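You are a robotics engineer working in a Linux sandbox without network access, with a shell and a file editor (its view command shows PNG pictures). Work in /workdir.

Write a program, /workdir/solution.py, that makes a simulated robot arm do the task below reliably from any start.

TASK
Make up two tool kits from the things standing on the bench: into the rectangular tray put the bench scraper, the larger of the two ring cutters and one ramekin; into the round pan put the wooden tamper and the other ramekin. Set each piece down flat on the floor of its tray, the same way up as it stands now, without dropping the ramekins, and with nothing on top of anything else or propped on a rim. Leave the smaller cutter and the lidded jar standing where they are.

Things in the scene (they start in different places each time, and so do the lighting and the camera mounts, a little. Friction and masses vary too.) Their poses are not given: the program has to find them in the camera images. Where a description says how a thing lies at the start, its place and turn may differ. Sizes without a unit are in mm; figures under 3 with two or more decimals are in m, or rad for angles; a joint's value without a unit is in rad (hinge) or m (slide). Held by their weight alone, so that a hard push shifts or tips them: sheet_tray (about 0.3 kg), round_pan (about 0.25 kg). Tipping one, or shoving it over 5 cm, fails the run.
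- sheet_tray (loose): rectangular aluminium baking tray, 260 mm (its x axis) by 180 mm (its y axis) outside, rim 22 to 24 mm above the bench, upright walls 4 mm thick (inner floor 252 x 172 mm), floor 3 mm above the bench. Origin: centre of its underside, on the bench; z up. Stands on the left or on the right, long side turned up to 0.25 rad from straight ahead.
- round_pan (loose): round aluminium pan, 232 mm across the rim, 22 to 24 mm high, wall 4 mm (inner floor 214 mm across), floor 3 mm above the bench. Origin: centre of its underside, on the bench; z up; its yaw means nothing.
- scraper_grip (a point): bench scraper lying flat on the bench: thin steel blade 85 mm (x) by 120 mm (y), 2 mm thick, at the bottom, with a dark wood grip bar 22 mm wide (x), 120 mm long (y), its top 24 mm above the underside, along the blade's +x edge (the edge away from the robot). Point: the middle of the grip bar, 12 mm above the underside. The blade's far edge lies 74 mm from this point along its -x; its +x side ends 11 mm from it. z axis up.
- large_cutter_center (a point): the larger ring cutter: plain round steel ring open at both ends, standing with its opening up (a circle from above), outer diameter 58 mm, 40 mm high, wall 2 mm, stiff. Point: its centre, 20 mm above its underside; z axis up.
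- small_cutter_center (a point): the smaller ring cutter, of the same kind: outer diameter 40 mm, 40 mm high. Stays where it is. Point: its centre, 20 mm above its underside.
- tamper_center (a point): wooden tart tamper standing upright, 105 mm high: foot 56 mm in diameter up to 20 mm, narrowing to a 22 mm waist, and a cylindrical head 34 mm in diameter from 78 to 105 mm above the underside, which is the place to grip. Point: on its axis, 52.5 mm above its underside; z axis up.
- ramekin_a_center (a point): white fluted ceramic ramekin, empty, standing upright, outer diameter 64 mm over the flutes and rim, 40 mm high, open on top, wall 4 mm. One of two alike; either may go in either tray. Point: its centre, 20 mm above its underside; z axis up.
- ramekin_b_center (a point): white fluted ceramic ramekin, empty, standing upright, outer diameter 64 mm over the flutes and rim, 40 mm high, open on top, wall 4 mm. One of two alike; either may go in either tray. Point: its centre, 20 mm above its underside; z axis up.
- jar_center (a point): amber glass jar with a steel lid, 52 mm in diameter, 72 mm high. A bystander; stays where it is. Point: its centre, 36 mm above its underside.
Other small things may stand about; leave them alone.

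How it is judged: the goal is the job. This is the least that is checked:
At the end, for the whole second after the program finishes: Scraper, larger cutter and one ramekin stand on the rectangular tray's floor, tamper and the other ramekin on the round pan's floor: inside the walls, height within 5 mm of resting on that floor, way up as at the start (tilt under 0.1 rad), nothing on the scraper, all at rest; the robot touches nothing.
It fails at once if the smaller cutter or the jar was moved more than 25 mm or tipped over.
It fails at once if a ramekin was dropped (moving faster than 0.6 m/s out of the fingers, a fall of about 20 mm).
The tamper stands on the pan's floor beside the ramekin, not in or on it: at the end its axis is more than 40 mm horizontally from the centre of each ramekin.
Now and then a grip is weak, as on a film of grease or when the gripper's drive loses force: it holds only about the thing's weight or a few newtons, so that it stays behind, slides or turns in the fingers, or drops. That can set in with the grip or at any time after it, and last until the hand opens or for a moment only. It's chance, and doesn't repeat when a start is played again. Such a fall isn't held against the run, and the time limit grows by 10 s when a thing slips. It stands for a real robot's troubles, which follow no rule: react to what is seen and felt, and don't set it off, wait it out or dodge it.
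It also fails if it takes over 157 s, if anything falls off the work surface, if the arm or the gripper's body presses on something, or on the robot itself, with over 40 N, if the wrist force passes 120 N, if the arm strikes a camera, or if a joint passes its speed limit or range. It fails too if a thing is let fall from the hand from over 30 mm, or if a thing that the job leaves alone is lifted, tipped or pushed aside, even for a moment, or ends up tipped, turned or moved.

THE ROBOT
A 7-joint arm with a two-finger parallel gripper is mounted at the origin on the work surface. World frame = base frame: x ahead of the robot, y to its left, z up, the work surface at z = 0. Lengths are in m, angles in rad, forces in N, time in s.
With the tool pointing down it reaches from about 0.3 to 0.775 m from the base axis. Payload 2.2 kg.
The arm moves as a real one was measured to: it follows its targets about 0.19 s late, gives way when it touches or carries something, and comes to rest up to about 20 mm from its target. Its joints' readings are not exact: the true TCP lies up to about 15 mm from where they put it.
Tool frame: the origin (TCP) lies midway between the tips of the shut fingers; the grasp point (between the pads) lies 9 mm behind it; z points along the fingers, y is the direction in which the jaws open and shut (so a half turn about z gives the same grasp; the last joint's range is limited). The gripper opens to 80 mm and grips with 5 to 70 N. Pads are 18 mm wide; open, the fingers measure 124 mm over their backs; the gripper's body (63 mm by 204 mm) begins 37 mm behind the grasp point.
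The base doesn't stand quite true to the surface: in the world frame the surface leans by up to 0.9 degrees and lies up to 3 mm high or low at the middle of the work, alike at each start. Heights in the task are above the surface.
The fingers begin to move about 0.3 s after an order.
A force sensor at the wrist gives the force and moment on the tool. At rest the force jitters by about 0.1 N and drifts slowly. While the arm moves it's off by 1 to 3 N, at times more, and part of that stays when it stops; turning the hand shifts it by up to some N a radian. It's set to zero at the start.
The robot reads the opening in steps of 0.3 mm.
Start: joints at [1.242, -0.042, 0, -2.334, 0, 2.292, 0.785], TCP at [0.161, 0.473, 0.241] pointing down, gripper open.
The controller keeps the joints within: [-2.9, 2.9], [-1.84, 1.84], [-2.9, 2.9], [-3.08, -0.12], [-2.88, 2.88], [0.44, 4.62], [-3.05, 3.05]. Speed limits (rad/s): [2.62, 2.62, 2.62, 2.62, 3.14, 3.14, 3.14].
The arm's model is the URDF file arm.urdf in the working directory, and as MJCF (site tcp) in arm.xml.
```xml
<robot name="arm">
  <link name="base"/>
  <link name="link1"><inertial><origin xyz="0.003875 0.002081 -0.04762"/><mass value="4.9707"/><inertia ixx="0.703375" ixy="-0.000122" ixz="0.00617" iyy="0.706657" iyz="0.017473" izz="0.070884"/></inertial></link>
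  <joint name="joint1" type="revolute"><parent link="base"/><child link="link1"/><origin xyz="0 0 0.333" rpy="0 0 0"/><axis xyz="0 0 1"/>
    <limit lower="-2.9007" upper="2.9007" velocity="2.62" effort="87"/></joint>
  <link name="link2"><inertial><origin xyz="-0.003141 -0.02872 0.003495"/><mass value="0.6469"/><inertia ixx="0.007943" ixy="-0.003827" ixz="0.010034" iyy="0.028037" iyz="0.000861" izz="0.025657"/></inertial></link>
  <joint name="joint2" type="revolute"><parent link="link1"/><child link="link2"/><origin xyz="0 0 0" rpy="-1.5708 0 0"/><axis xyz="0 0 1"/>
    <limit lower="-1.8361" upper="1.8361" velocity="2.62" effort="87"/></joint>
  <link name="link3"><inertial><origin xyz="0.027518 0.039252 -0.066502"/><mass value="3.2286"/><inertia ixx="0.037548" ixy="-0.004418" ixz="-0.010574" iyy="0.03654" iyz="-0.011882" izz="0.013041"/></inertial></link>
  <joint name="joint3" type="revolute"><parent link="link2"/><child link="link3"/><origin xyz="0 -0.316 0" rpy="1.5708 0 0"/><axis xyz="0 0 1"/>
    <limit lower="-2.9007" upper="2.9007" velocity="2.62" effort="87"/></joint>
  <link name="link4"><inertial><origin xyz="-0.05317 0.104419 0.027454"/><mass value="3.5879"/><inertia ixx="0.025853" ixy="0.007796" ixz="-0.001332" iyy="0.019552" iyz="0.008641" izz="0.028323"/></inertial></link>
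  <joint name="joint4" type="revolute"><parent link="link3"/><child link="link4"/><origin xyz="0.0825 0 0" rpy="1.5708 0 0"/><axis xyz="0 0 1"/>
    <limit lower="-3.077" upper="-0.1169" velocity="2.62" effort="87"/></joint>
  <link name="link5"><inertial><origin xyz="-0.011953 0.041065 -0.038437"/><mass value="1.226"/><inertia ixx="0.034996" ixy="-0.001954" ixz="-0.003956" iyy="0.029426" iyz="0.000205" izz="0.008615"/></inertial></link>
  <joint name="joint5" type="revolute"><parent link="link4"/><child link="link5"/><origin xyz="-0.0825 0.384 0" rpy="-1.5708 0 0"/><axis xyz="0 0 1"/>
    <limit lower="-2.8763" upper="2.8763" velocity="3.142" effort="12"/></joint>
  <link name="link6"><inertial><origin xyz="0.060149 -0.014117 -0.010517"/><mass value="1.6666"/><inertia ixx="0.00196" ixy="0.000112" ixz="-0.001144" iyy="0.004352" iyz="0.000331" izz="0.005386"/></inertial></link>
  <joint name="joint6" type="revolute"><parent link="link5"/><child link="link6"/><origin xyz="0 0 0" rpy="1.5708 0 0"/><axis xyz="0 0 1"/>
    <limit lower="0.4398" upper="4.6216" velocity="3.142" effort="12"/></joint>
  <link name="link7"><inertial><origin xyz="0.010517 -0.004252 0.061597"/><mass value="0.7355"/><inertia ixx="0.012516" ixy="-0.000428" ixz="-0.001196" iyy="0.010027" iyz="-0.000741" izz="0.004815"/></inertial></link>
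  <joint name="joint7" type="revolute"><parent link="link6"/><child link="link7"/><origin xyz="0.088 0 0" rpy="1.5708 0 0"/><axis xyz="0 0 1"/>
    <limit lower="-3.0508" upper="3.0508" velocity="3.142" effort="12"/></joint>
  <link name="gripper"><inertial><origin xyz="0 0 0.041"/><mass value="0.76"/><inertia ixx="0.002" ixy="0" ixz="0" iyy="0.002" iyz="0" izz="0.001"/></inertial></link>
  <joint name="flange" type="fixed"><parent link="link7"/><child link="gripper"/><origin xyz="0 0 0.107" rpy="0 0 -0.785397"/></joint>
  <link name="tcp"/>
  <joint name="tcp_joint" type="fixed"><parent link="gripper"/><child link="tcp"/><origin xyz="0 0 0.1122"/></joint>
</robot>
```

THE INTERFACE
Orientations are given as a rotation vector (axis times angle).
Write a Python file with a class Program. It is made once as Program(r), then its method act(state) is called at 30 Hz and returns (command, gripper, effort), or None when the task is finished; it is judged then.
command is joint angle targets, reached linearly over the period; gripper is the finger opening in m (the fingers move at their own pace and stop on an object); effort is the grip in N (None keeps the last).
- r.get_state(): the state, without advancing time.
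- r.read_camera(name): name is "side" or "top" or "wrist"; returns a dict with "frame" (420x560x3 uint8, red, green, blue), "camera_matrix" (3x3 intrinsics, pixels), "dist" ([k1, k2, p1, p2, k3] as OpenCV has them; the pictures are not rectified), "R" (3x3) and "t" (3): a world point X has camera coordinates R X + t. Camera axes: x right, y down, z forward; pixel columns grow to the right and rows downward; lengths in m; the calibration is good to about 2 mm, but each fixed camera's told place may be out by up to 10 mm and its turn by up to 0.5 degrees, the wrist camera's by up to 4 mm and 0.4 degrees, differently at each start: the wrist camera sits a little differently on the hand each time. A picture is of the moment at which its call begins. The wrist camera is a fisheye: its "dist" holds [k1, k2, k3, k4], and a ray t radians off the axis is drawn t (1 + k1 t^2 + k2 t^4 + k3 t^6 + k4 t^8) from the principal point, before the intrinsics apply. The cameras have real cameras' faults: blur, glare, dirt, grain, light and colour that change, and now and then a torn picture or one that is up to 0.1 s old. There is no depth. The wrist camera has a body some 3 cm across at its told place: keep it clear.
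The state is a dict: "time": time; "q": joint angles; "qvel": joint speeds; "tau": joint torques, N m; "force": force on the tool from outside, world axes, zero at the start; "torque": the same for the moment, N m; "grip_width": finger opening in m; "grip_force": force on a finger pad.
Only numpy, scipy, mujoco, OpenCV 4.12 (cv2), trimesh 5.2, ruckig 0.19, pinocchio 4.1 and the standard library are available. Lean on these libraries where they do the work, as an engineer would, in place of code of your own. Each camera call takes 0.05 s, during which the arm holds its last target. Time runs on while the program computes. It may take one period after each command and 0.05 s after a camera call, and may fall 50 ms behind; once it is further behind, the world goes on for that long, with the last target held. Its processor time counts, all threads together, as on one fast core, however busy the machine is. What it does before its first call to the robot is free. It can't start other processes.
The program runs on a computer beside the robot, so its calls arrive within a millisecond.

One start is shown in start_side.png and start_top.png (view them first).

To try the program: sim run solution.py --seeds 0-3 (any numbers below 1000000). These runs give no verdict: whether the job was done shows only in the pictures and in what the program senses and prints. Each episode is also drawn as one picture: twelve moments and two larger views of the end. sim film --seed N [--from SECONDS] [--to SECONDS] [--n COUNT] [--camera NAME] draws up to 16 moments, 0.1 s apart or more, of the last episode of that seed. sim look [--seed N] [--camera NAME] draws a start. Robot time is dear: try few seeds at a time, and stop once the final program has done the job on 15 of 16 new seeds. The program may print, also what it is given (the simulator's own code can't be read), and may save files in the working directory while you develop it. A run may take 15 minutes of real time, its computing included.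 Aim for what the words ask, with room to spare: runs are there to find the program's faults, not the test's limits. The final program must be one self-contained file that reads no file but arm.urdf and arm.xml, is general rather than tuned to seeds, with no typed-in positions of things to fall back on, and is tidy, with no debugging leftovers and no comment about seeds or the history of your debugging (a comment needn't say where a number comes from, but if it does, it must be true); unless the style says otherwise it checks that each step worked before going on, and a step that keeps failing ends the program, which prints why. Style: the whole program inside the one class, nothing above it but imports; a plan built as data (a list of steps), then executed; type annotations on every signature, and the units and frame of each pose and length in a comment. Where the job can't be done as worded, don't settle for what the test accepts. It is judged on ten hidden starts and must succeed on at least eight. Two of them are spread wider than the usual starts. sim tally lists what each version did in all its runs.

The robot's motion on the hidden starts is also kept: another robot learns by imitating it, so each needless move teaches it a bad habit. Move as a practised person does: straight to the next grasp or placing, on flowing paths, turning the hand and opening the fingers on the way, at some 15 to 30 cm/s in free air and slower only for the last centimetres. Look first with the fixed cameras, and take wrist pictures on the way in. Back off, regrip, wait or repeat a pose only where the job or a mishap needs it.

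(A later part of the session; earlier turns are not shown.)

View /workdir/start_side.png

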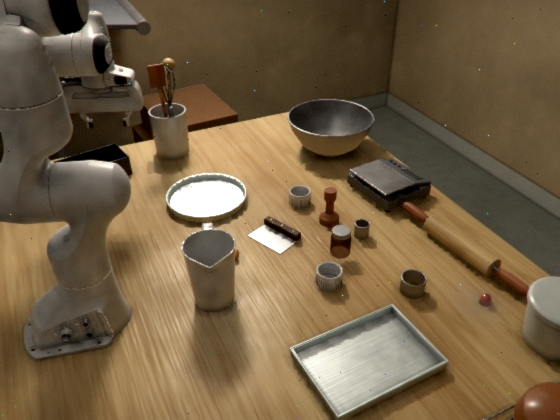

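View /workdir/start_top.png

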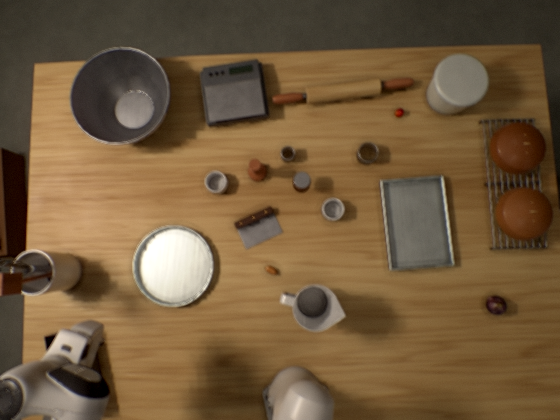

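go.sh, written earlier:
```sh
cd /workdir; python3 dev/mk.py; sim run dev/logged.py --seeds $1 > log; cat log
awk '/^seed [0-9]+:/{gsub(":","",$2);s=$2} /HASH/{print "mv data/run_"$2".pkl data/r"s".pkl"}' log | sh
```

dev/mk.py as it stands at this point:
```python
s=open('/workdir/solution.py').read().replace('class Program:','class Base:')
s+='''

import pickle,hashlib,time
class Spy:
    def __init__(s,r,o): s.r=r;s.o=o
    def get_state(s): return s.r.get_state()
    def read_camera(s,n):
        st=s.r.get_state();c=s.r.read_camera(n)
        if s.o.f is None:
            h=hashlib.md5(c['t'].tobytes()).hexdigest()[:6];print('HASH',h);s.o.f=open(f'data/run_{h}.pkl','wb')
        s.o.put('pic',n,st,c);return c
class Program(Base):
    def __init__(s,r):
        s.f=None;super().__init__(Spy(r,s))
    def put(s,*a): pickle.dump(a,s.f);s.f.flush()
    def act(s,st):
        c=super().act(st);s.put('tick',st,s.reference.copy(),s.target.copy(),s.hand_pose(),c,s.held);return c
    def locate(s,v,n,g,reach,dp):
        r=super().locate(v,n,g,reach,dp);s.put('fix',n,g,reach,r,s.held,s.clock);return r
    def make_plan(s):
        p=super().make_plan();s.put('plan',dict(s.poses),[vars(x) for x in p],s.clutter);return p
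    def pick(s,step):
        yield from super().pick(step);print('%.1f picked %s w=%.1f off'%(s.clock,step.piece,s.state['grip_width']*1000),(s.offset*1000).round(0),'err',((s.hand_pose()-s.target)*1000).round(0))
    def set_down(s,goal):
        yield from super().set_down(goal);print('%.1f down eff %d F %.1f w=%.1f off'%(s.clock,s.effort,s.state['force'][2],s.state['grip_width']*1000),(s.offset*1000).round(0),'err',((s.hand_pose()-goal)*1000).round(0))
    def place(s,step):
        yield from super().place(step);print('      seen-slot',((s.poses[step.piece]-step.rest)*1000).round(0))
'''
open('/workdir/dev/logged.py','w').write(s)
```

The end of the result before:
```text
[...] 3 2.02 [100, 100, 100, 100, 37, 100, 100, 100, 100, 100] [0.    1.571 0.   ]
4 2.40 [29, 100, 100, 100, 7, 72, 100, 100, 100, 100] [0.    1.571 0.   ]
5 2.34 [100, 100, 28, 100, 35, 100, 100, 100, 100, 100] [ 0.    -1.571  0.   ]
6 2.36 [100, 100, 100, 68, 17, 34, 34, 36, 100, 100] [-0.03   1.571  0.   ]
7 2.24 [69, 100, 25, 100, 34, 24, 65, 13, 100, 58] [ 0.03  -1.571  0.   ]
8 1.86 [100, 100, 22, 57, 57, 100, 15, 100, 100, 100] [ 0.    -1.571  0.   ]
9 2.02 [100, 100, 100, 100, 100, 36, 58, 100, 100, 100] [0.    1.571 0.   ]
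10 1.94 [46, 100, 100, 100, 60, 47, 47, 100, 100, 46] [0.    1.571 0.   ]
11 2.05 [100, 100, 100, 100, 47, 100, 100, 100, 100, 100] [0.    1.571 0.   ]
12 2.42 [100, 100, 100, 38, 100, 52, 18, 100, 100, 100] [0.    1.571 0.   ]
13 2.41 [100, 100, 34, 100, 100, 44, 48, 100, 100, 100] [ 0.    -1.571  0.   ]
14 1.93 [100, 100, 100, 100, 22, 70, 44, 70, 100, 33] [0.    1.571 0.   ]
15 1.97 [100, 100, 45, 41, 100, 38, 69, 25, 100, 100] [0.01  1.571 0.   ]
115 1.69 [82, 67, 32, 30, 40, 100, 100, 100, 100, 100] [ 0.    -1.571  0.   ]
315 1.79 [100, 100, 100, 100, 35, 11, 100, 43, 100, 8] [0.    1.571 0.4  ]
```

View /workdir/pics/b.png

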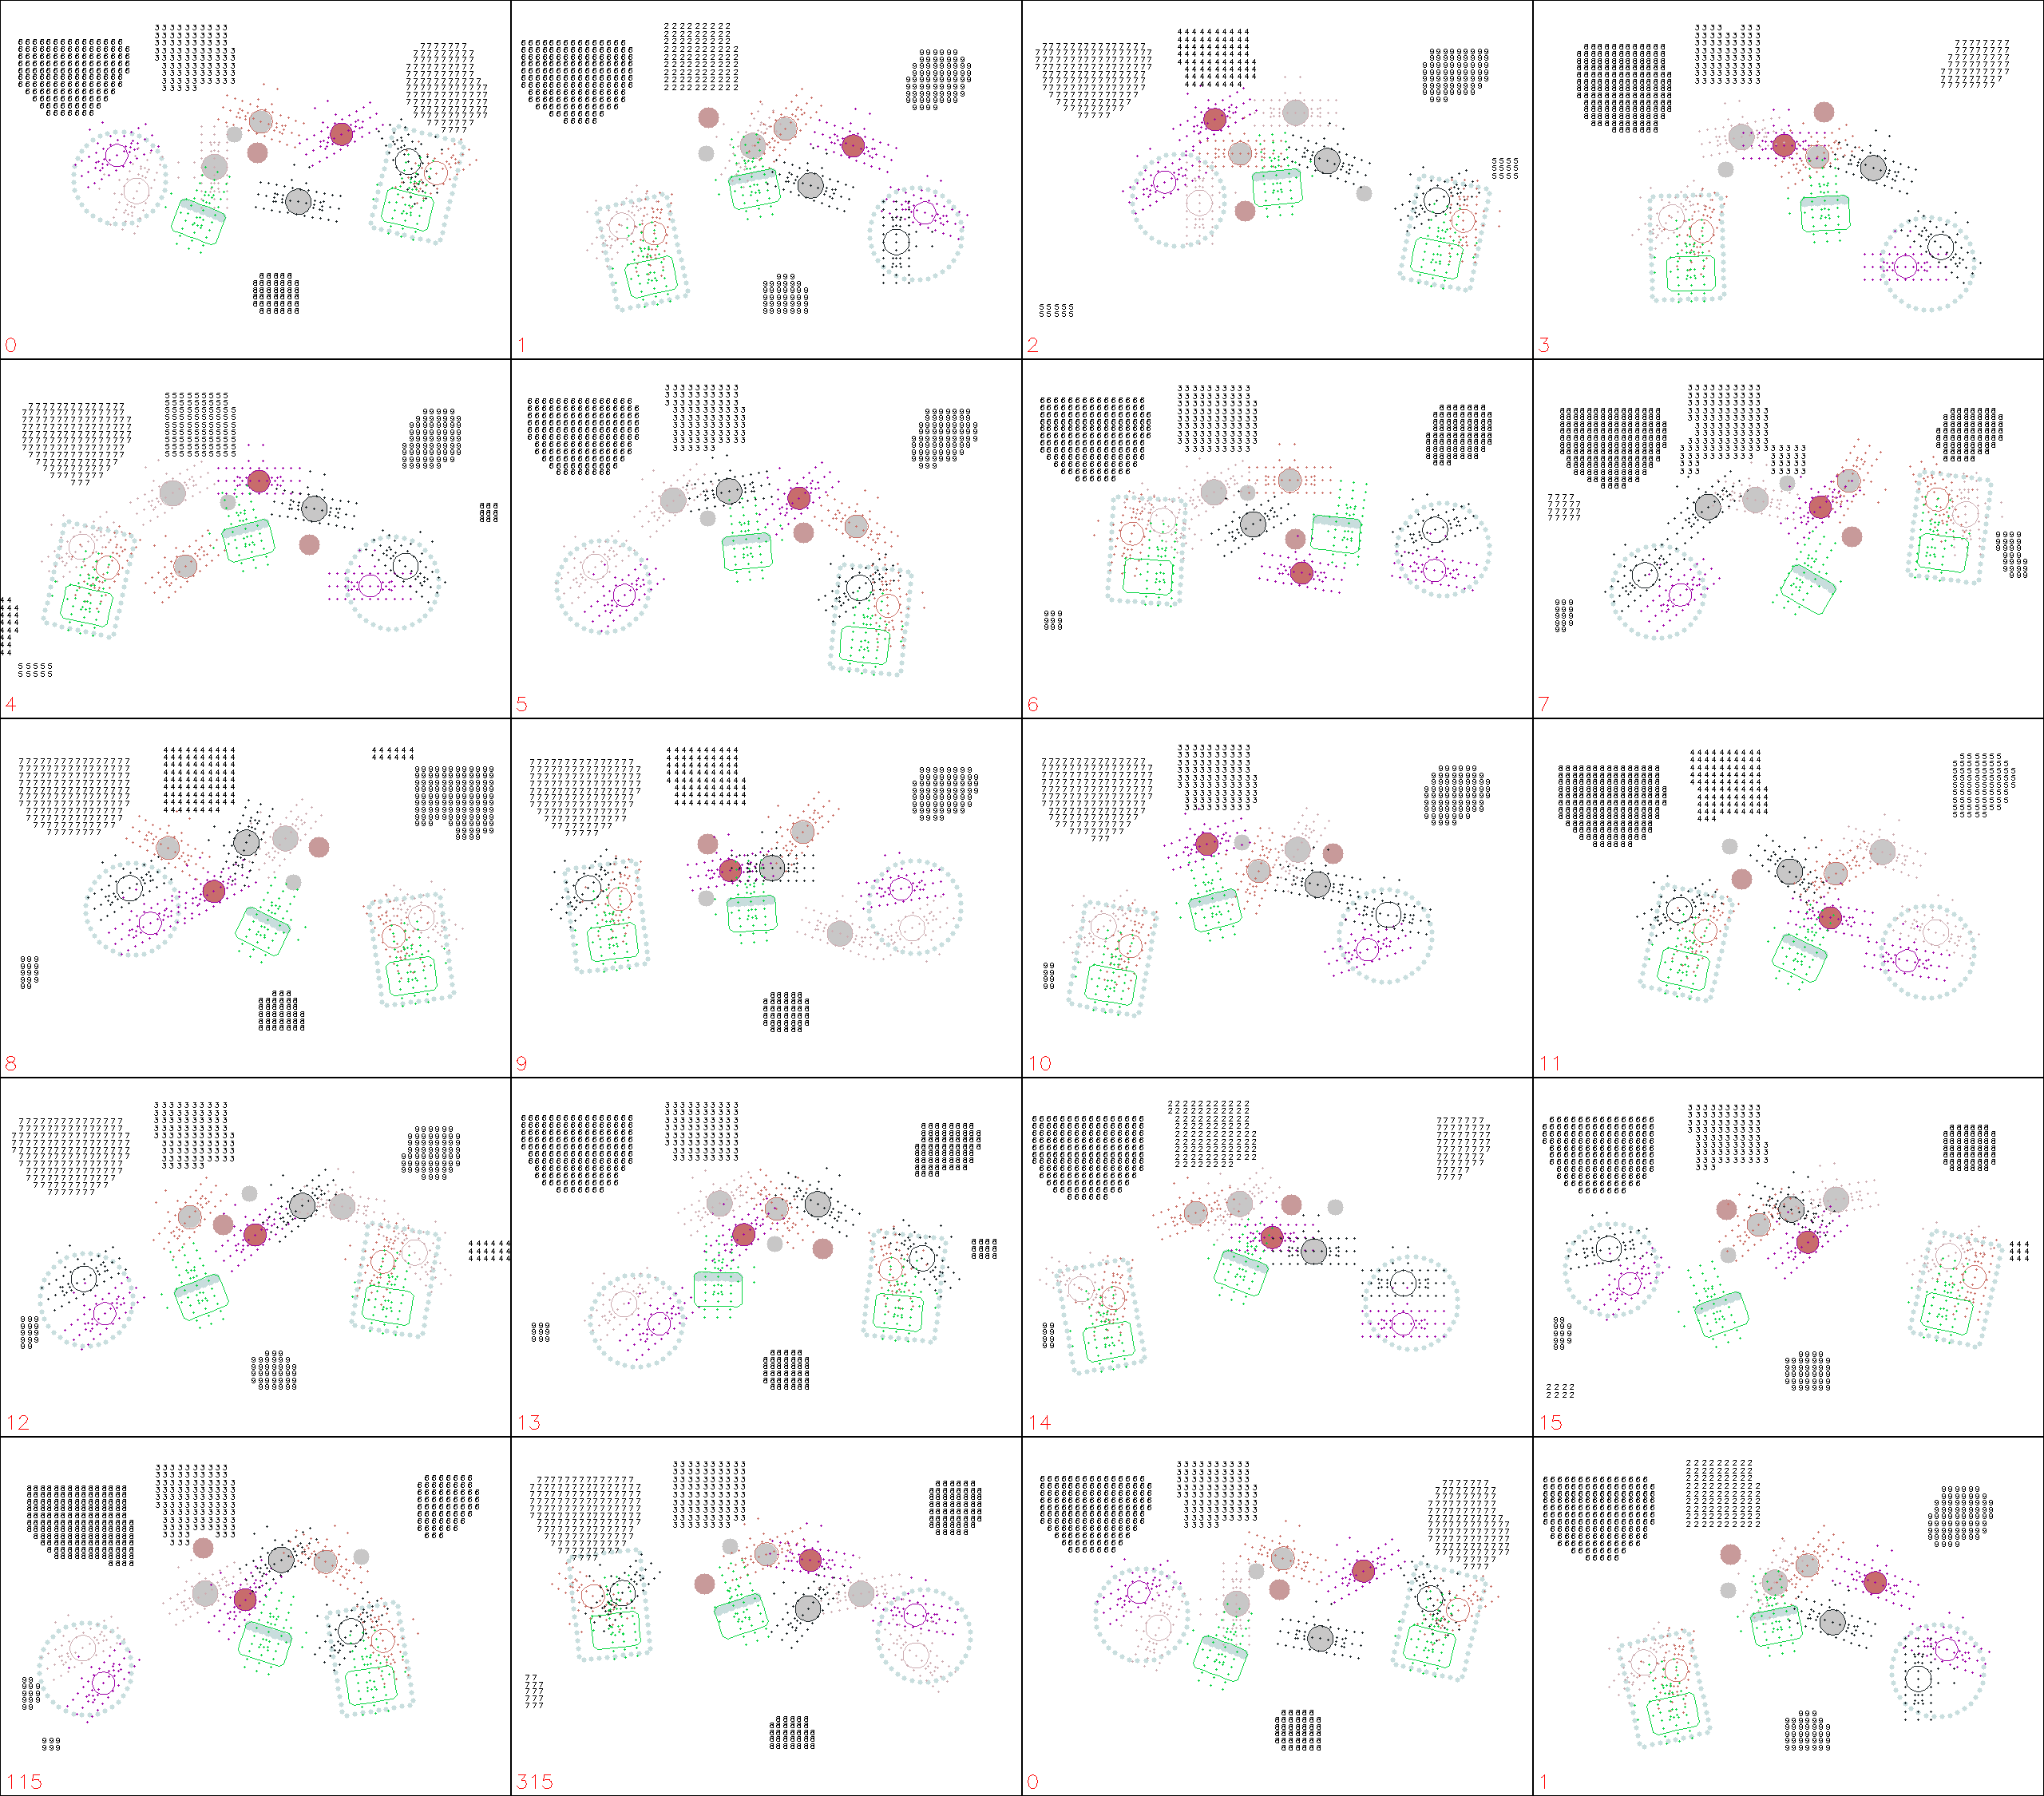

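```bash
cd /workdir && bash dev/go.sh 315; cp pics/*315*.png /tmp/ 2>/dev/null; ls -t pics | head -3
python3 - <<'E'
s=open('/workdir/dev/logged.py').read()
s+='''    def find_clutter(s,a,b): pass
    def make_plan(s):
        print('clutter',s.clutter.round(3),'hand',s.reference.round(3));p=Base.make_plan(s);print([(x.action,x.piece,x.hand.round(2)) for x in p[:1]]);return p
'''
open('/workdir/dev/blind.py','w').write(s)
E
sim film --seed 315 --from 17 --to 40 --n 16 --camera wrist; sim run dev/blind.py --seeds 315; sim tally | tail -3
```

```text
seed 315: ran (46.68 s, 0.51 s of it while the program computed)
  peaks (forces smoothed over 0.04 s; joint_speed as a share of its limit): {'wrist_N': 4.27, 'joint_speed': 0.35}
  printed:
    HASH d0c363
    5.3 picked tamper w=33.1 off [10. -5. -4.] err [ 1.  0.  0. -1. -1.]
    9.0 down eff 35 F 2.9 w=33.1 off [11. -5. -4.] err [0. 0. 0. 2. 3.]
          seen-slot [-1. -3.  0.  0.]
    12.1 picked ramekin 2 w=62.0 off [11. -7. -2.] err [-0.  1.  1. -4. -1.]
    15.7 down eff 35 F 3.5 w=62.0 off [  7. -10.  -4.] err [ 1. -1.  2.  4.  3.]
          seen-slot [-2. -3.  0.  0.]
    19.7 picked large cutter w=57.2 off [14. -4.  3.] err [-0.  1.  1. -5. -2.]
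    23.9 down eff 35 F 3.6 w=57.2 off [22. 10.  3.] err [ 0. -0.  4. -6.  1.]
          seen-slot [0. 4. 0. 0.]
    28.3 picked scraper w=21.7 off [17. -4. -2.] err [-2. -0.  1. -0.  1.]
    28.8 s, place scraper: it slipped out of the jaws.
    31.7 picked scraper w=21.7 off [21. 12. -3.] err [-1.  1.  0.  1.  1.]
    35.9 down eff 35 F 2.8 w=21.7 off [22. 10.  7.] err [ 1. -0. -7.  2.  0.]
          seen-slot [ 3. 13.  0.  6.]
    40.2 picked ramekin 1 w=62.0 off [15. -5. -1.] err [-1.  0. -0.  2. -2.]
    44.1 down eff 35 F 12.5 w=62.0 off [17.  4.  0.] err [-0.  1.  1. -3. -1.]
          seen-slot [ 5. -1.  0.  0.]
    Both kits are made up after 45.3 s.
seed 315 drawn, picture: /workdir/pics/film_83_315.png
1 run
film_83_315.png
b.png
a.png
picture: /workdir/pics/part_6_315.png
seed 315: stopped at 41.31 s: the arm or the gripper's body pressed on something with over 40 N (gripper body/arm wrist3 on bowl_c21) (41.31 s, 0.29 s of it while the program computed)
  peaks (forces smoothed over 0.04 s; joint_speed as a share of its limit): {'wrist_N': 38.69, 'joint_speed': 0.42}
  printed:
    HASH d0c363
    clutter [] hand [ 0.161  0.473  0.239  1.242 -0.005]
    [('pick', 'tamper', array([ 0.69, -0.11,  0.08, -0.17,  0.  ]))]
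    5.3 picked tamper w=33.1 off [10. -5. -3.] err [ 1. -0. -0. -0. -1.]
    8.8 down eff 35 F 2.4 w=33.1 off [  7. -16.  -3.] err [ 0.  0.  0. -2.  3.]
          seen-slot [-1. -3.  0.  0.]
    11.9 picked ramekin 2 w=62.0 off [12. -7.  0.] err [-1. -0.  1. -2. -1.]
    15.2 down eff 35 F 3.4 w=62.0 off [  4. -14.  -3.] err [-0. -0.  5.  5.  1.]
          seen-slot [-1. -4.  0.  0.]
    18.6 picked ramekin 1 w=60.9 off [10. -0. -0.] err [-1.  1.  1. -5. -1.]
    21.6 s, place ramekin 1: something stopped the hand above the floor.
    clutter [[0.658 0.394 0.04  0.152]] hand [ 0.675  0.369  0.071 -0.569  0.   ]
    [('place', 'ramekin 1', array([ 0.5 ,  0.42,  0.02, -0.59,  0.  ]))]
    26.1 down eff 35 F 3.7 w=60.9 off [12. 12. -0.] err [ 0.  0.  4. -1.  0.]
          seen-slot [-3. -2.  0.  0.]
    30.2 picked large cutter w=57.2 off [15. -2.  6.] err [ 0. -1.  0. -3.  1.]
    34.1 down eff 35 F 12.0 w=57.2 off [16.  3.  3.] err [ 0. -1.  4.  2.  0.]
          seen-slot [ 3. -0.  0.  0.]
    38.0 picked scraper w=21.7 off [10. -3. -2.] err [-1. -1.  1. -1. -1.]
seed 315 drawn, picture: /workdir/pics/film_84_315.png
1 run
version 16, dev/logged.py: 1 runs, on seeds 315; peak wrist force 4 N, highest fall 0 mm, largest shift of a thing to be left alone 0 mm
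version 17, dev/blind.py: 1 runs, on seeds 315; peak wrist force 39 N, highest fall 0 mm, largest shift of a thing to be left alone 0 mm
The program as it stands hasn't run.
```

View /workdir/pics/part_6_315.png

```bash
cd /workdir/dev && cat an.py; python3 an.py 315 26 37 v | tail -50
```

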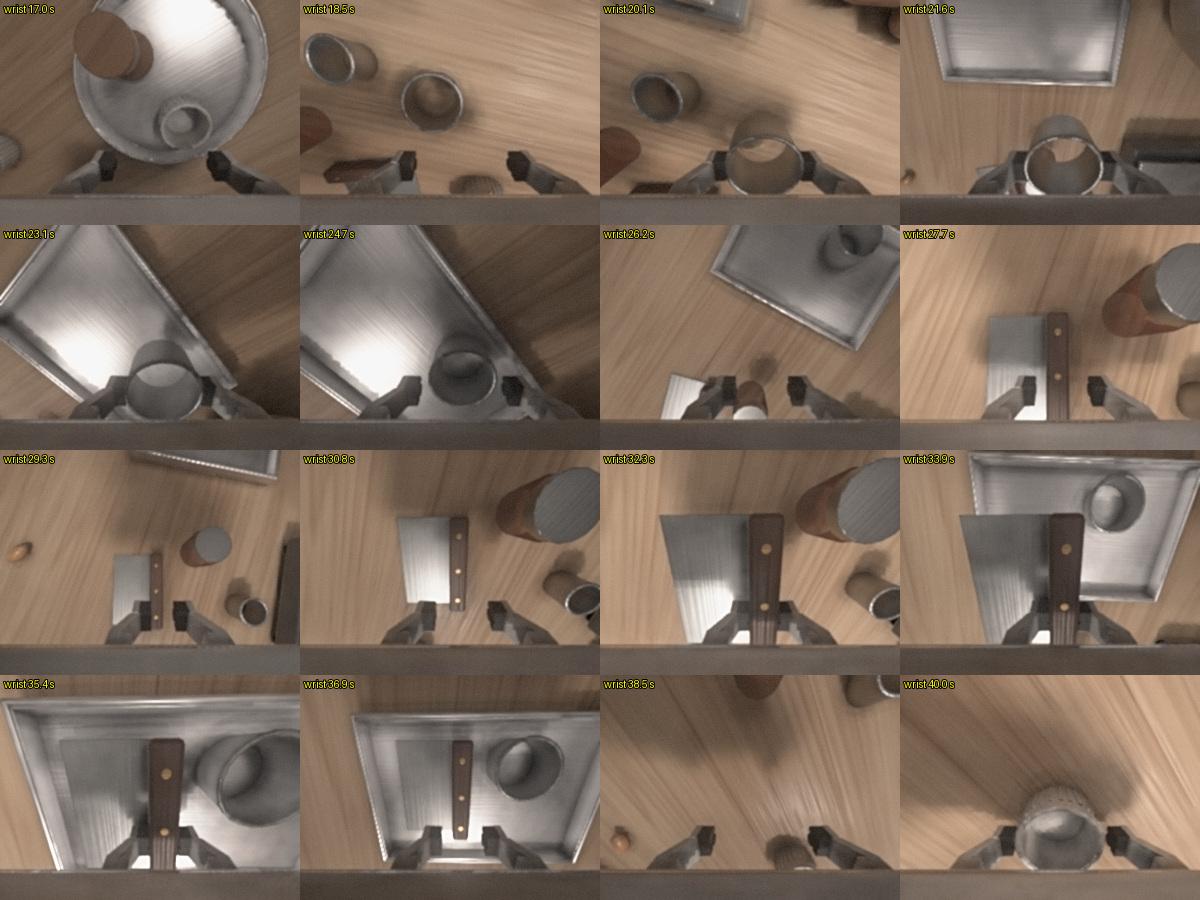

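```text
from off import *
def read(i):
    L=[];f=open(f'/workdir/data/r{i}.pkl','rb')
    while True:
        try: L.append(pickle.load(f))
        except Exception: return L
def overlay(p,c,name,pose,col=(0,255,0),im=None):
    if im is None: im=c['frame'][...,::-1].copy()
    e=p.outlines[p.kind_name(name),'wrist'][0][:,:3].astype(float);eye=-c['R'].T@c['t']
    yaw=np.arctan2(eye[1]-pose[1],eye[0]-pose[0]) if p.kind(name).radius else pose[3]
    X=np.c_[p.turned(e,yaw),e[:,2]]+pose[:3]
    for u in proj(c,X): cv2.circle(im,tuple(np.round(u).astype(int)),2,col,-1)
    return im
def sheet(ims,fn='pics/b.png',n=4,f=.8):
    ims=ims+[ims[0]*0]*(-len(ims)%n)
    cv2.imwrite(fn,cv2.resize(np.vstack([np.hstack(ims[j:j+n]) for j in range(0,len(ims),n)]),None,fx=f,fy=f,interpolation=cv2.INTER_AREA))
if __name__=='__main__':
    L=read(sys.argv[1]);t0,t1=(float(sys.argv[2]),float(sys.argv[3])) if len(sys.argv)>2 else (0,999)
    T=[l for l in L if l[0]=='tick' and t0<l[1]['time']<t1];t=np.array([l[1]['time'] for l in T]);R=np.array([l[2] for l in T]);H=np.array([l[4] for l in T])
    Rd=np.stack([np.interp(t-.13,t,R[:,k]) for k in range(5)],1)
    plot(t,[('z hand/ref/target',np.c_[H[:,2],R[:,2],[l[3][2] for l in T]]),('vel',np.gradient(H[:,:3],t,axis=0)),('err mm',(H-Rd)[:,:3]*1000),('yaw',H[:,3:]),('F',[l[1]['force'] for l in T]),('w, gripF',[[l[1]['grip_width']*1000,l[1]['grip_force']] for l in T])],'pics/a.png')
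    p=Program(Fake(load(0)));ims=[]
    for l in L:
        if l[0]=='pic': pic=l
        if l[0]=='fix' and t0<pic[2]['time']<t1:
            if len(sys.argv)>4: print('%.2f'%pic[2]['time'],l[1],l[3],(l[4][0]*1000).round(1),'%.2f'%l[4][1],p.forward(pic[2]['q'])[0])
            im=overlay(p,pic[3],l[1],l[4][0]);cv2.putText(im,'%.1f %.2f'%(pic[2]['time'],l[4][1]),(5,25),0,.8,(255,0,0),2);ims.append(im)
    if ims: sheet([ims[i] for i in np.unique(np.linspace(0,len(ims)-1,16).astype(int))])
26.60 scraper 0.033 [598.8  71.    1.7 342. ] 0.80 [0.605 0.124 0.111]
26.78 scraper 0.033 [597.8  69.4  -3.7 343.2] 1.00 [0.603 0.094 0.107]
26.97 scraper 0.033 [597.   67.6   0.2 330. ] 0.98 [0.6   0.08  0.104]
29.27 scraper 0.006 [605.2  68.3   7.1 340.8] 0.64 [0.599 0.07  0.116]
29.27 scraper 0.006 [604.3  67.5   7.1 321.6] 0.66 [0.599 0.07  0.116]
29.27 scraper 0.006 [538.8  18.    7.1 314.4] 0.45 [0.599 0.07  0.116]
29.27 scraper 0.006 [596.4  90.2   7.1 310.8] 0.46 [0.599 0.07  0.116]
29.27 scraper 0.006 [588.5 110.9   7.1 362.4] 0.42 [0.599 0.07  0.116]
29.27 scraper 0.006 [610.3  36.9   7.1 232.8] 0.41 [0.599 0.07  0.116]
29.48 scraper 0.033 [602.6  68.7  -3.4 332.4] 1.04 [0.599 0.07  0.116]
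29.66 scraper 0.033 [602.6  68.8  -3.4 334.8] 1.05 [0.598 0.07  0.116]
29.84 scraper 0.012 [602.7  69.   -3.7 333.6] 1.06 [0.6   0.067 0.114]
30.02 scraper 0.012 [603.4  69.7  -2.3 334.2] 1.12 [0.6   0.066 0.113]
30.21 scraper 0.012 [603.9  70.7  -2.7 330.3] 1.14 [0.602 0.065 0.111]
33.62 tray 0.012 [600.7 395.5   7.1 114.4] 0.42 [0.583 0.284 0.122]
33.81 tray 0.012 [601.8 395.4   7.1 127.6] 0.43 [0.578 0.33  0.114]
33.99 tray 0.012 [602.9 395.6   7.1 130. ] 0.37 [0.575 0.368 0.097]
36.67 scraper 0.012 [569.8 415.    3.3 118. ] 0.45 [0.569 0.392 0.031]
```

```bash
cd /workdir && python3 -m pyflakes solution.py 2>/dev/null; awk 'length>100' solution.py; diff dev/v15.py solution.py | grep '^>' | head -220; sim run solution.py --seeds 400-407; cat dev/ends.py
```

```text
>         pale: np.ndarray  # per pixel: how far the colour is from the bench's red-brown
>         grasp: np.ndarray | None = None  # for a pick: the hold to take, as `grasps` gives it
>         """A step did not work and has to be planned and tried again."""
>     GRASP_COST = (100, 0, 8)  # per m of a hold's shift, rad of its turn and rad of its lean
>         self.grasp = np.zeros(3)  # the hold on it, as `grasps` gives it
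>                 if not self.held:
>                     yield from self.recover(step.piece)
>         self.held, self.grasp = step.piece, step.grasp
>         unloaded, free_trim, free_torque = [self.state["force"][2]], self.trim, self.state["torque"]
>         while True:
>             near_floor = self.hand_pose()[2] < goal[2] + 0.010
>             elif near_floor or min(pressed) > 5 * self.TOUCH:
>         if not near_floor:
>             # The moment tells where the obstacle touches the hand.
>             lever = np.cross([0, 0, 1], self.state["torque"] - free_torque) / pressed[-1]
>             x, y, z = self.reference[:3] - self.offset + lever.clip(-0.1, 0.1)
>             self.clutter = np.vstack([self.clutter, [x, y, 0.04, z + 0.08]])
>             self.effort = self.GRIP
>             raise self.Mishap("something stopped the hand above the floor")
>         transfers: dict[tuple[str, frozenset[str]], tuple[float, list[Program.Step]]] = {}
>         best, most_room = [], -0.007
>         # The order of the jobs holds, unless it hems the hand in and another one does so less.
>         for order in itertools.permutations(self.jobs):
>             if self.held and order[0] != self.held:
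>                 continue
>             poses, hand, plan, least_room = dict(self.poses), self.reference, [], np.inf
>             for k, piece in enumerate(order):
>                 case = (piece, frozenset(order[:k]))
>                 if case not in transfers:
>                     transfers[case] = self.plan_transfer(piece, self.slots[piece], poses, hand)
>                 room, steps = transfers[case]
>                 least_room = min(least_room, room)
>                 if least_room < most_room + 0.002:
>                 poses[piece], hand = self.slots[piece], steps[1].hand
>                 plan += steps[1:] if piece == self.held else steps
>             else:
>                 above = np.r_[hand[:2], max(hand[2], 0.13), hand[3:]]
>                 best = [*plan, self.Step("withdraw", "", "", above, above[:4])]
>                 most_room = least_room
>             if most_room > 0.006:
>                 break
>         if not best:
>             raise self.Failure("there is no room for the hand")
>         return best
>             grasps = self.grasps(piece)
>             effort = np.abs(grasps) @ self.GRASP_COST
>             own += [(self.hands_at(piece, at, grasps)[1] + effort).min() for at in options]
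>     def grasps(self, piece: str) -> np.ndarray:
>         """The holds to choose from: rows (m along the piece's y, rad from its x, rad of lean)."""
>         if self.kind(piece).radius:
>             return self.grid([0.0], np.radians(np.arange(-180, 180, 10)), [0.0])
>         if piece == self.held:
>             return self.grasp[None]
>         return self.grid(np.arange(-4, 5) * 0.01, [-np.pi / 2, np.pi / 2], [0.0, -0.4, 0.4])
> 
>     def hands_at(
>         self, piece: str, at: np.ndarray, grasps: np.ndarray
>     ) -> tuple[np.ndarray, np.ndarray]:
>         """The hand pose for each hold on a piece at the pose `at` (both in the map frame), and
>         its cost in twisting the wrist and in coming near clutter."""
>         kind, (shift, yaw, lean) = self.kind(piece), grasps.T
>         xy = at[:2] + self.turned(np.c_[0 * shift, shift], at[3])
>         bearing = np.arctan2(xy[:, 1], xy[:, 0])
>         twist = self.wrapped(at[3] + yaw - bearing)
>         hands = np.c_[xy, at[2] + kind.grip_z + 0.008 * np.abs(lean), bearing + twist, lean]
>         # Leaning with the camera uppermost winds the last joint further towards its stop.
>         wound_up = (twist > 2.1) | (twist * (1 + 2 * lean.clip(0)) < -2.1)
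>         # The clutter map is rough, so it calls for a wide berth but rules nothing out.
>         short = np.maximum(0.025 - self.room(hands, kind.opening, self.clutter), 0.0)
>         return hands, 0.3 * np.abs(twist) + 999 * wound_up + (short / 0.008) ** 2
> 
>         kind, pose, grasps = self.kind(piece), poses[piece], self.grasps(piece)
>             options, awkward = self.hands_at(piece, at, grasps)
>             hands.append(options)
>             rooms.append(self.room(options, opening, things))
>             costs.append(self.crowding(rooms[-1]) + awkward)
>         costs[0] += 0.4 * np.abs(hands[0][:, 3] - hand[3]) + np.abs(grasps) @ self.GRASP_COST
>             self.Step("pick", piece, piece, hands[0][i], pose, grasps[i]),
>     def room(self, hands: np.ndarray, opening: float, columns: np.ndarray) -> np.ndarray:
>         """The least gap (m) from the hand, `opening` m open, to the columns, at each hand pose
>         in the map frame."""
>         gaps = self.gaps(hands, self.hand_points(opening), columns)
>         return np.maximum(*gaps).min((1, 2), initial=0.1)
> 
>         """Maps each pale blob of the top view that is no known thing's, at the greatest height
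>         at which the side view agrees with it."""
>         xs, ys = np.arange(0.2, 0.98, 0.02), np.arange(-0.7, 0.7, 0.02)
>         bench = self.grid(xs, ys, [0.0])
> 
>         def raised(z: float) -> np.ndarray:
>             return bench + (top.eye - bench) * z / top.eye[2]
> 
>         taken = self.sample(top, self.paler(top), bench) > 0.3
>             for z in (0.0, self.kind(name).height):
>                 taken &= self.distance(name, pose, raised(z)) > 0.015
>         mask, square = np.uint8(taken).reshape(len(xs), len(ys)), np.ones((3, 3))
>         mask = cv2.morphologyEx(mask, cv2.MORPH_OPEN, square)
>         count, blobs = cv2.connectedComponents(mask, connectivity=4)
>         border = (mask > cv2.erode(mask, square)).ravel()
>         edges = cv2.dilate(np.hypot(top.soft[..., 0], top.soft[..., 1]), square, iterations=4)
>         sharpness = self.sample(top, edges, bench)
>         layers = np.array([raised(z) for z in np.arange(0.02, 0.19, 0.01)])
>         agreed = self.sample(side, self.paler(side), layers + self.side_shift[:3]) > 0.3
>         for blob in range(1, count):
>             inside = blobs.ravel() == blob
>             share = agreed[:, inside].mean(1)
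>             # Glare and dirt on a lens make blobs too, but with no sharp border.
>             if share.max() > 0.3 and np.median(sharpness[inside & border]) > 0.32:
>                 points = layers[share > 0.9 * share.max()][-1, inside]
>                 self.clutter = np.vstack([self.clutter, np.insert(points, 2, 0.014, axis=1)])
> 
>     @staticmethod
>     def paler(view: View) -> np.ndarray:
>         """Per pixel of a fixed view: how much paler than the bench it is, even in a big thing."""
>         small = cv2.resize(view.pale, None, fx=0.25, fy=0.25, interpolation=cv2.INTER_AREA)
>         smooth = cv2.medianBlur(cv2.medianBlur(small, 5), 5)
>         bench = cv2.morphologyEx(smooth, cv2.MORPH_OPEN, np.ones((35, 35)))
>         return cv2.resize(small - bench, view.pale.shape[::-1])
> 
>     @staticmethod
>     def sample(view: View, image: np.ndarray, points: np.ndarray) -> np.ndarray:
>         """The values that an image of the view has at points (m, the view's frame)."""
>         rows = np.float32(points).reshape(len(points), -1, 3)
>         pixels = cv2.perspectiveTransform(rows, view.projection)
>         return cv2.remap(image, pixels, None, cv2.INTER_LINEAR).reshape(points.shape[:-1])
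>         return self.View(camera, projection, -picture["R"].T @ picture["t"], sharp, soft, pale)
seed 400: ran (43.86 s, 0.47 s of it while the program computed)
  peaks (forces smoothed over 0.04 s; joint_speed as a share of its limit): {'wrist_N': 6.08, 'joint_speed': 0.47}
  printed:
    Both kits are made up after 42.5 s.
seed 401: ran (39.95 s, 0.37 s of it while the program computed)
  peaks (forces smoothed over 0.04 s; joint_speed as a share of its limit): {'wrist_N': 7.51, 'joint_speed': 0.49}
  printed:
    Both kits are made up after 38.6 s.
seed 402: ran (41.42 s, 0.47 s of it while the program computed)
  peaks (forces smoothed over 0.04 s; joint_speed as a share of its limit): {'wrist_N': 5.76, 'joint_speed': 0.4}
  printed:
    Both kits are made up after 40.1 s.
seed 403: ran (40.76 s, 0.41 s of it while the program computed)
  peaks (forces smoothed over 0.04 s; joint_speed as a share of its limit): {'wrist_N': 5.56, 'joint_speed': 0.32}
  printed:
    Both kits are made up after 39.4 s.
seed 404: ran (40.79 s, 0.31 s of it while the program computed)
  peaks (forces smoothed over 0.04 s; joint_speed as a share of its limit): {'wrist_N': 5.5, 'joint_speed': 0.38}
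  printed:
    Both kits are made up after 39.5 s.
seed 405: ran (42.34 s, 0.41 s of it while the program computed)
  peaks (forces smoothed over 0.04 s; joint_speed as a share of its limit): {'wrist_N': 6.8, 'joint_speed': 0.38}
  printed:
    27.2 s, place large cutter: it slipped out of the jaws.
    Both kits are made up after 41.0 s.
seed 406: ran (41.7 s, 0.35 s of it while the program computed)
  peaks (forces smoothed over 0.04 s; joint_speed as a share of its limit): {'wrist_N': 9.35, 'joint_speed': 0.52}
  printed:
    Both kits are made up after 40.4 s.
seed 407: ran (43.25 s, 0.33 s of it while the program computed)
  peaks (forces smoothed over 0.04 s; joint_speed as a share of its limit): {'wrist_N': 7.74, 'joint_speed': 0.6}
  printed:
    Both kits are made up after 41.9 s.
seed 400 drawn, picture: /workdir/pics/film_92_400.png
seed 401 drawn, picture: /workdir/pics/film_92_401.png
seed 402 drawn, picture: /workdir/pics/film_92_402.png
seed 403 drawn, picture: /workdir/pics/film_92_403.png
seed 404 drawn, picture: /workdir/pics/film_92_404.png
seed 405 drawn, picture: /workdir/pics/film_92_405.png
seed 406 drawn, picture: /workdir/pics/film_92_406.png
seed 407 drawn, picture: /workdir/pics/film_92_407.png
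8 run
import cv2,numpy as np,sys,glob,os
ims=[]
for s in sys.argv[1:]:
    f=max(glob.glob(f'/workdir/pics/film_*_{s}.png'),key=os.path.getmtime);im=cv2.imread(f)[675:];im=np.hstack([im[:,:600],im[60:330,680:1160].repeat(1,0).copy() if 0 else cv2.resize(im[70:340,690:1150],(767,450))]);cv2.putText(im,s,(620,30),0,1,(0,255,0),2);ims.append(cv2.resize(im,None,fx=.68,fy=.68,interpolation=cv2.INTER_AREA))
if len(ims)%2: ims.append(ims[0]*0)
cv2.imwrite('/workdir/pics/c.png',np.vstack([np.hstack(ims[i:i+2]) for i in range(0,len(ims),2)]))
```

```bash
cd /workdir && sim run solution.py --seeds 408-415 | grep -v drawn; sim tally solution.py | tail -2; python3 dev/ends.py $(seq 400 407); cp pics/c.png pics/d.png; python3 dev/ends.py $(seq 408 415)
```

View /workdir/pics/d.png

View /workdir/pics/c.png

```text
seed 408: ran (44.11 s, 0.33 s of it while the program computed)
  peaks (forces smoothed over 0.04 s; joint_speed as a share of its limit): {'wrist_N': 6.95, 'joint_speed': 0.52}
  printed:
    35.0 s, place scraper: it slipped out of the jaws.
    Both kits are made up after 42.8 s.
seed 409: ran (42.49 s, 0.24 s of it while the program computed)
  peaks (forces smoothed over 0.04 s; joint_speed as a share of its limit): {'wrist_N': 5.51, 'joint_speed': 0.42}
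  printed:
    Both kits are made up after 41.2 s.
seed 410: ran (42.89 s, 0.38 s of it while the program computed)
  peaks (forces smoothed over 0.04 s; joint_speed as a share of its limit): {'wrist_N': 6.63, 'joint_speed': 0.32}
  printed:
    Both kits are made up after 41.6 s.
seed 411: ran (38.19 s, 0.39 s of it while the program computed)
  peaks (forces smoothed over 0.04 s; joint_speed as a share of its limit): {'wrist_N': 8.75, 'joint_speed': 0.34}
  printed:
    Both kits are made up after 36.9 s.
seed 412: ran (37.26 s, 0.19 s of it while the program computed)
  peaks (forces smoothed over 0.04 s; joint_speed as a share of its limit): {'wrist_N': 5.58, 'joint_speed': 0.37}
  printed:
    Both kits are made up after 35.9 s.
seed 413: ran (43.79 s, 0.57 s of it while the program computed)
  peaks (forces smoothed over 0.04 s; joint_speed as a share of its limit): {'wrist_N': 6.86, 'joint_speed': 0.34}
  printed:
    Both kits are made up after 42.5 s.
seed 414: ran (37.9 s, 0.38 s of it while the program computed)
  peaks (forces smoothed over 0.04 s; joint_speed as a share of its limit): {'wrist_N': 8.0, 'joint_speed': 0.31}
  printed:
    Both kits are made up after 36.6 s.
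seed 415: ran (43.77 s, 0.45 s of it while the program computed)
  peaks (forces smoothed over 0.04 s; joint_speed as a share of its limit): {'wrist_N': 5.92, 'joint_speed': 0.32}
  printed:
    Both kits are made up after 42.4 s.
8 run
version 17, dev/blind.py: 1 runs, on seeds 315; peak wrist force 39 N, highest fall 0 mm, largest shift of a thing to be left alone 0 mm
version 18, solution.py as it stands: 16 runs, on seeds 400-415; peak wrist force 9 N, highest fall 0 mm, largest shift of a thing to be left alone 0 mm
```

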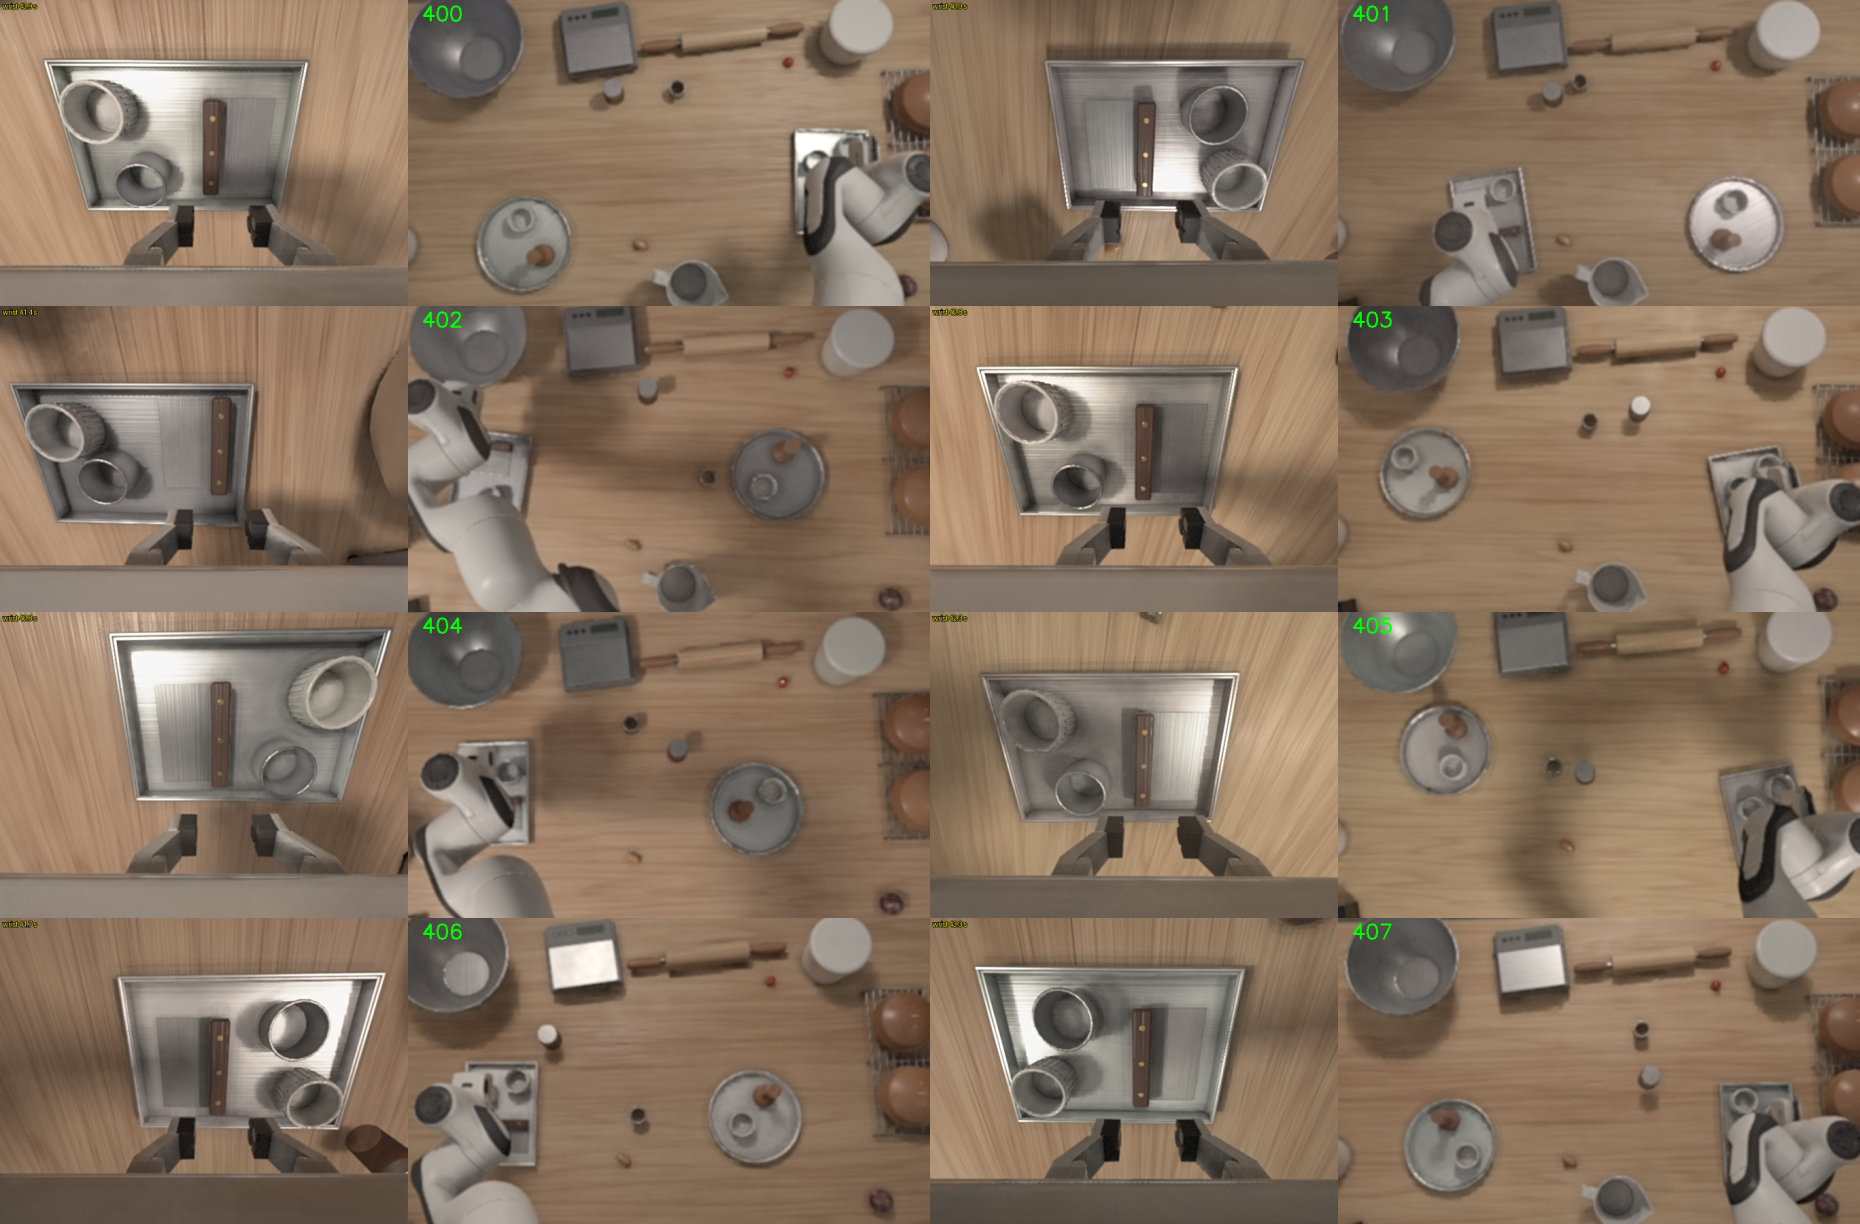

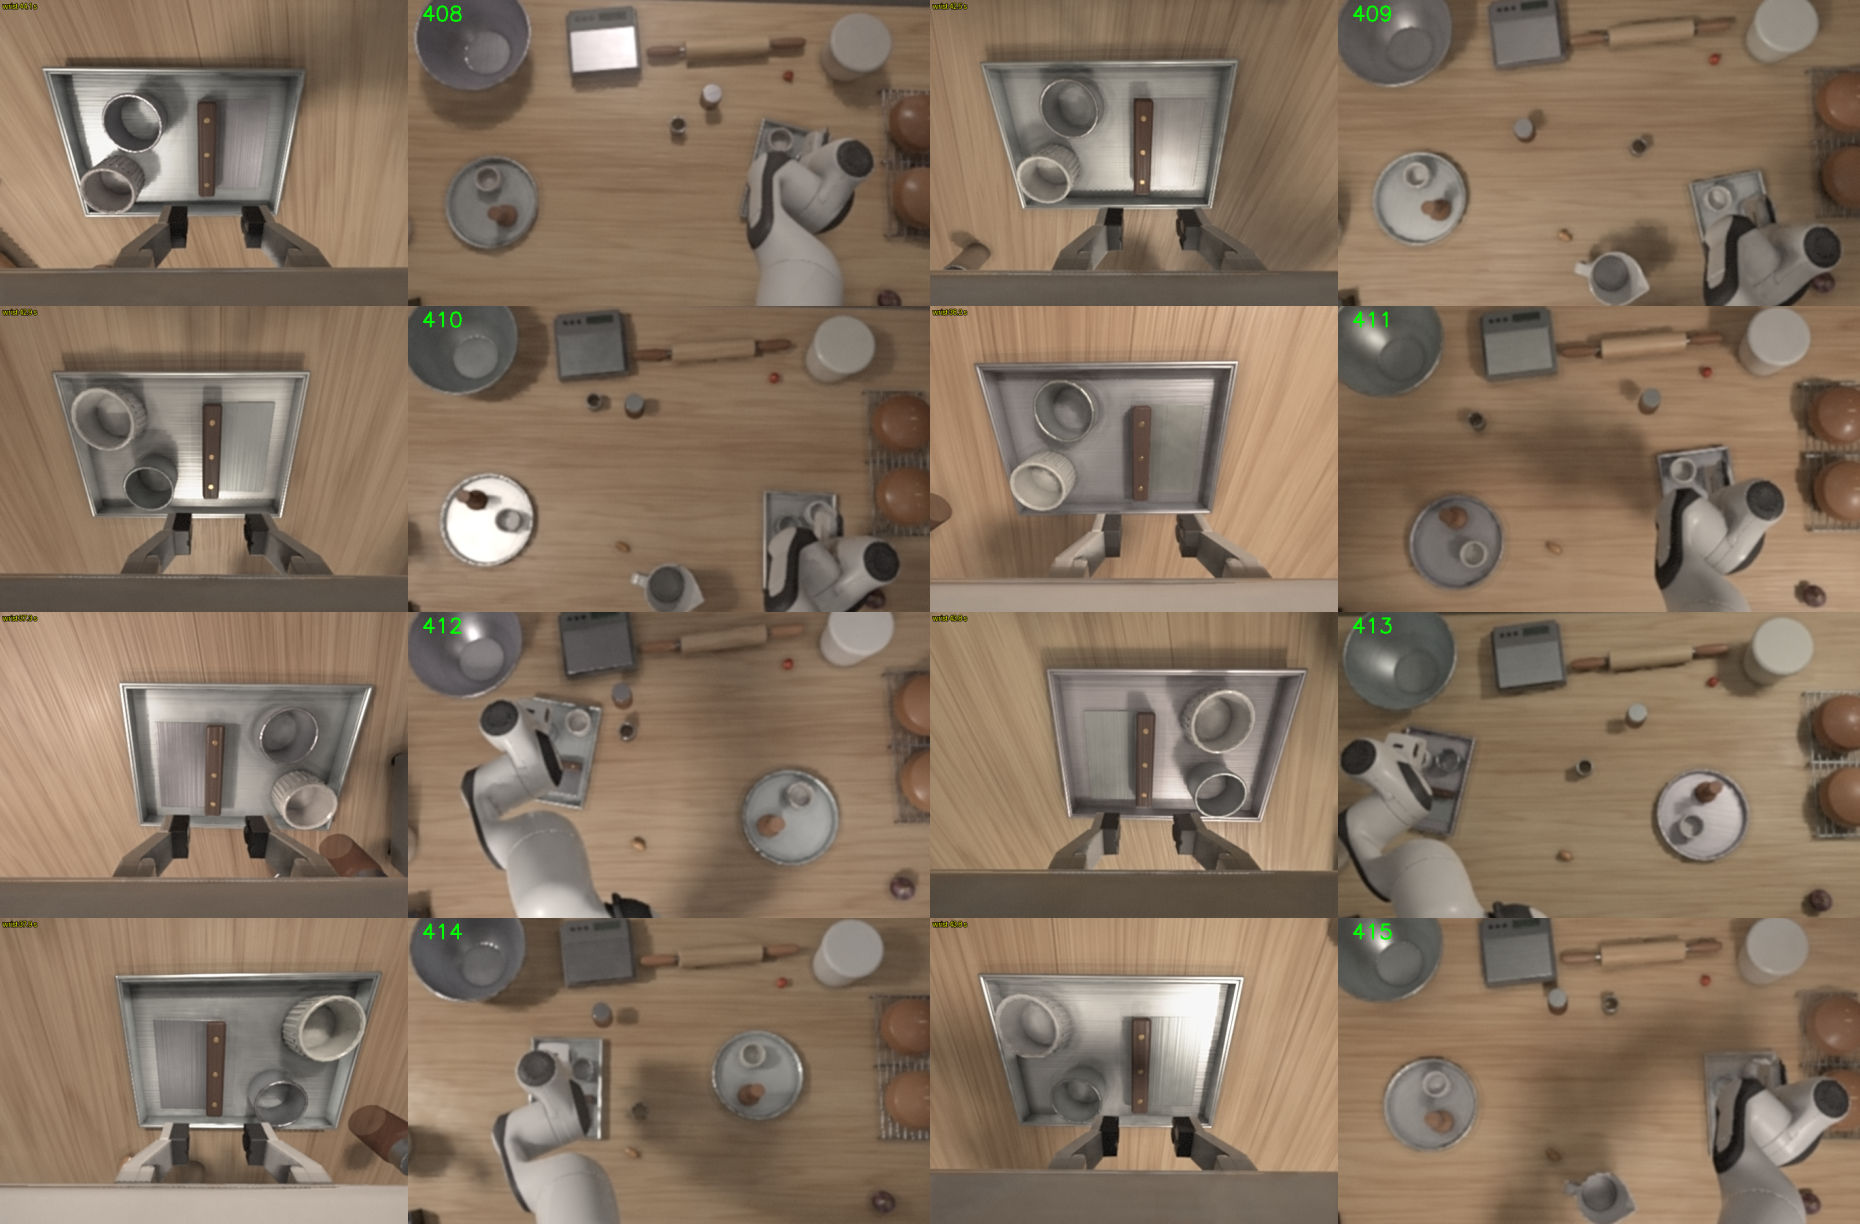

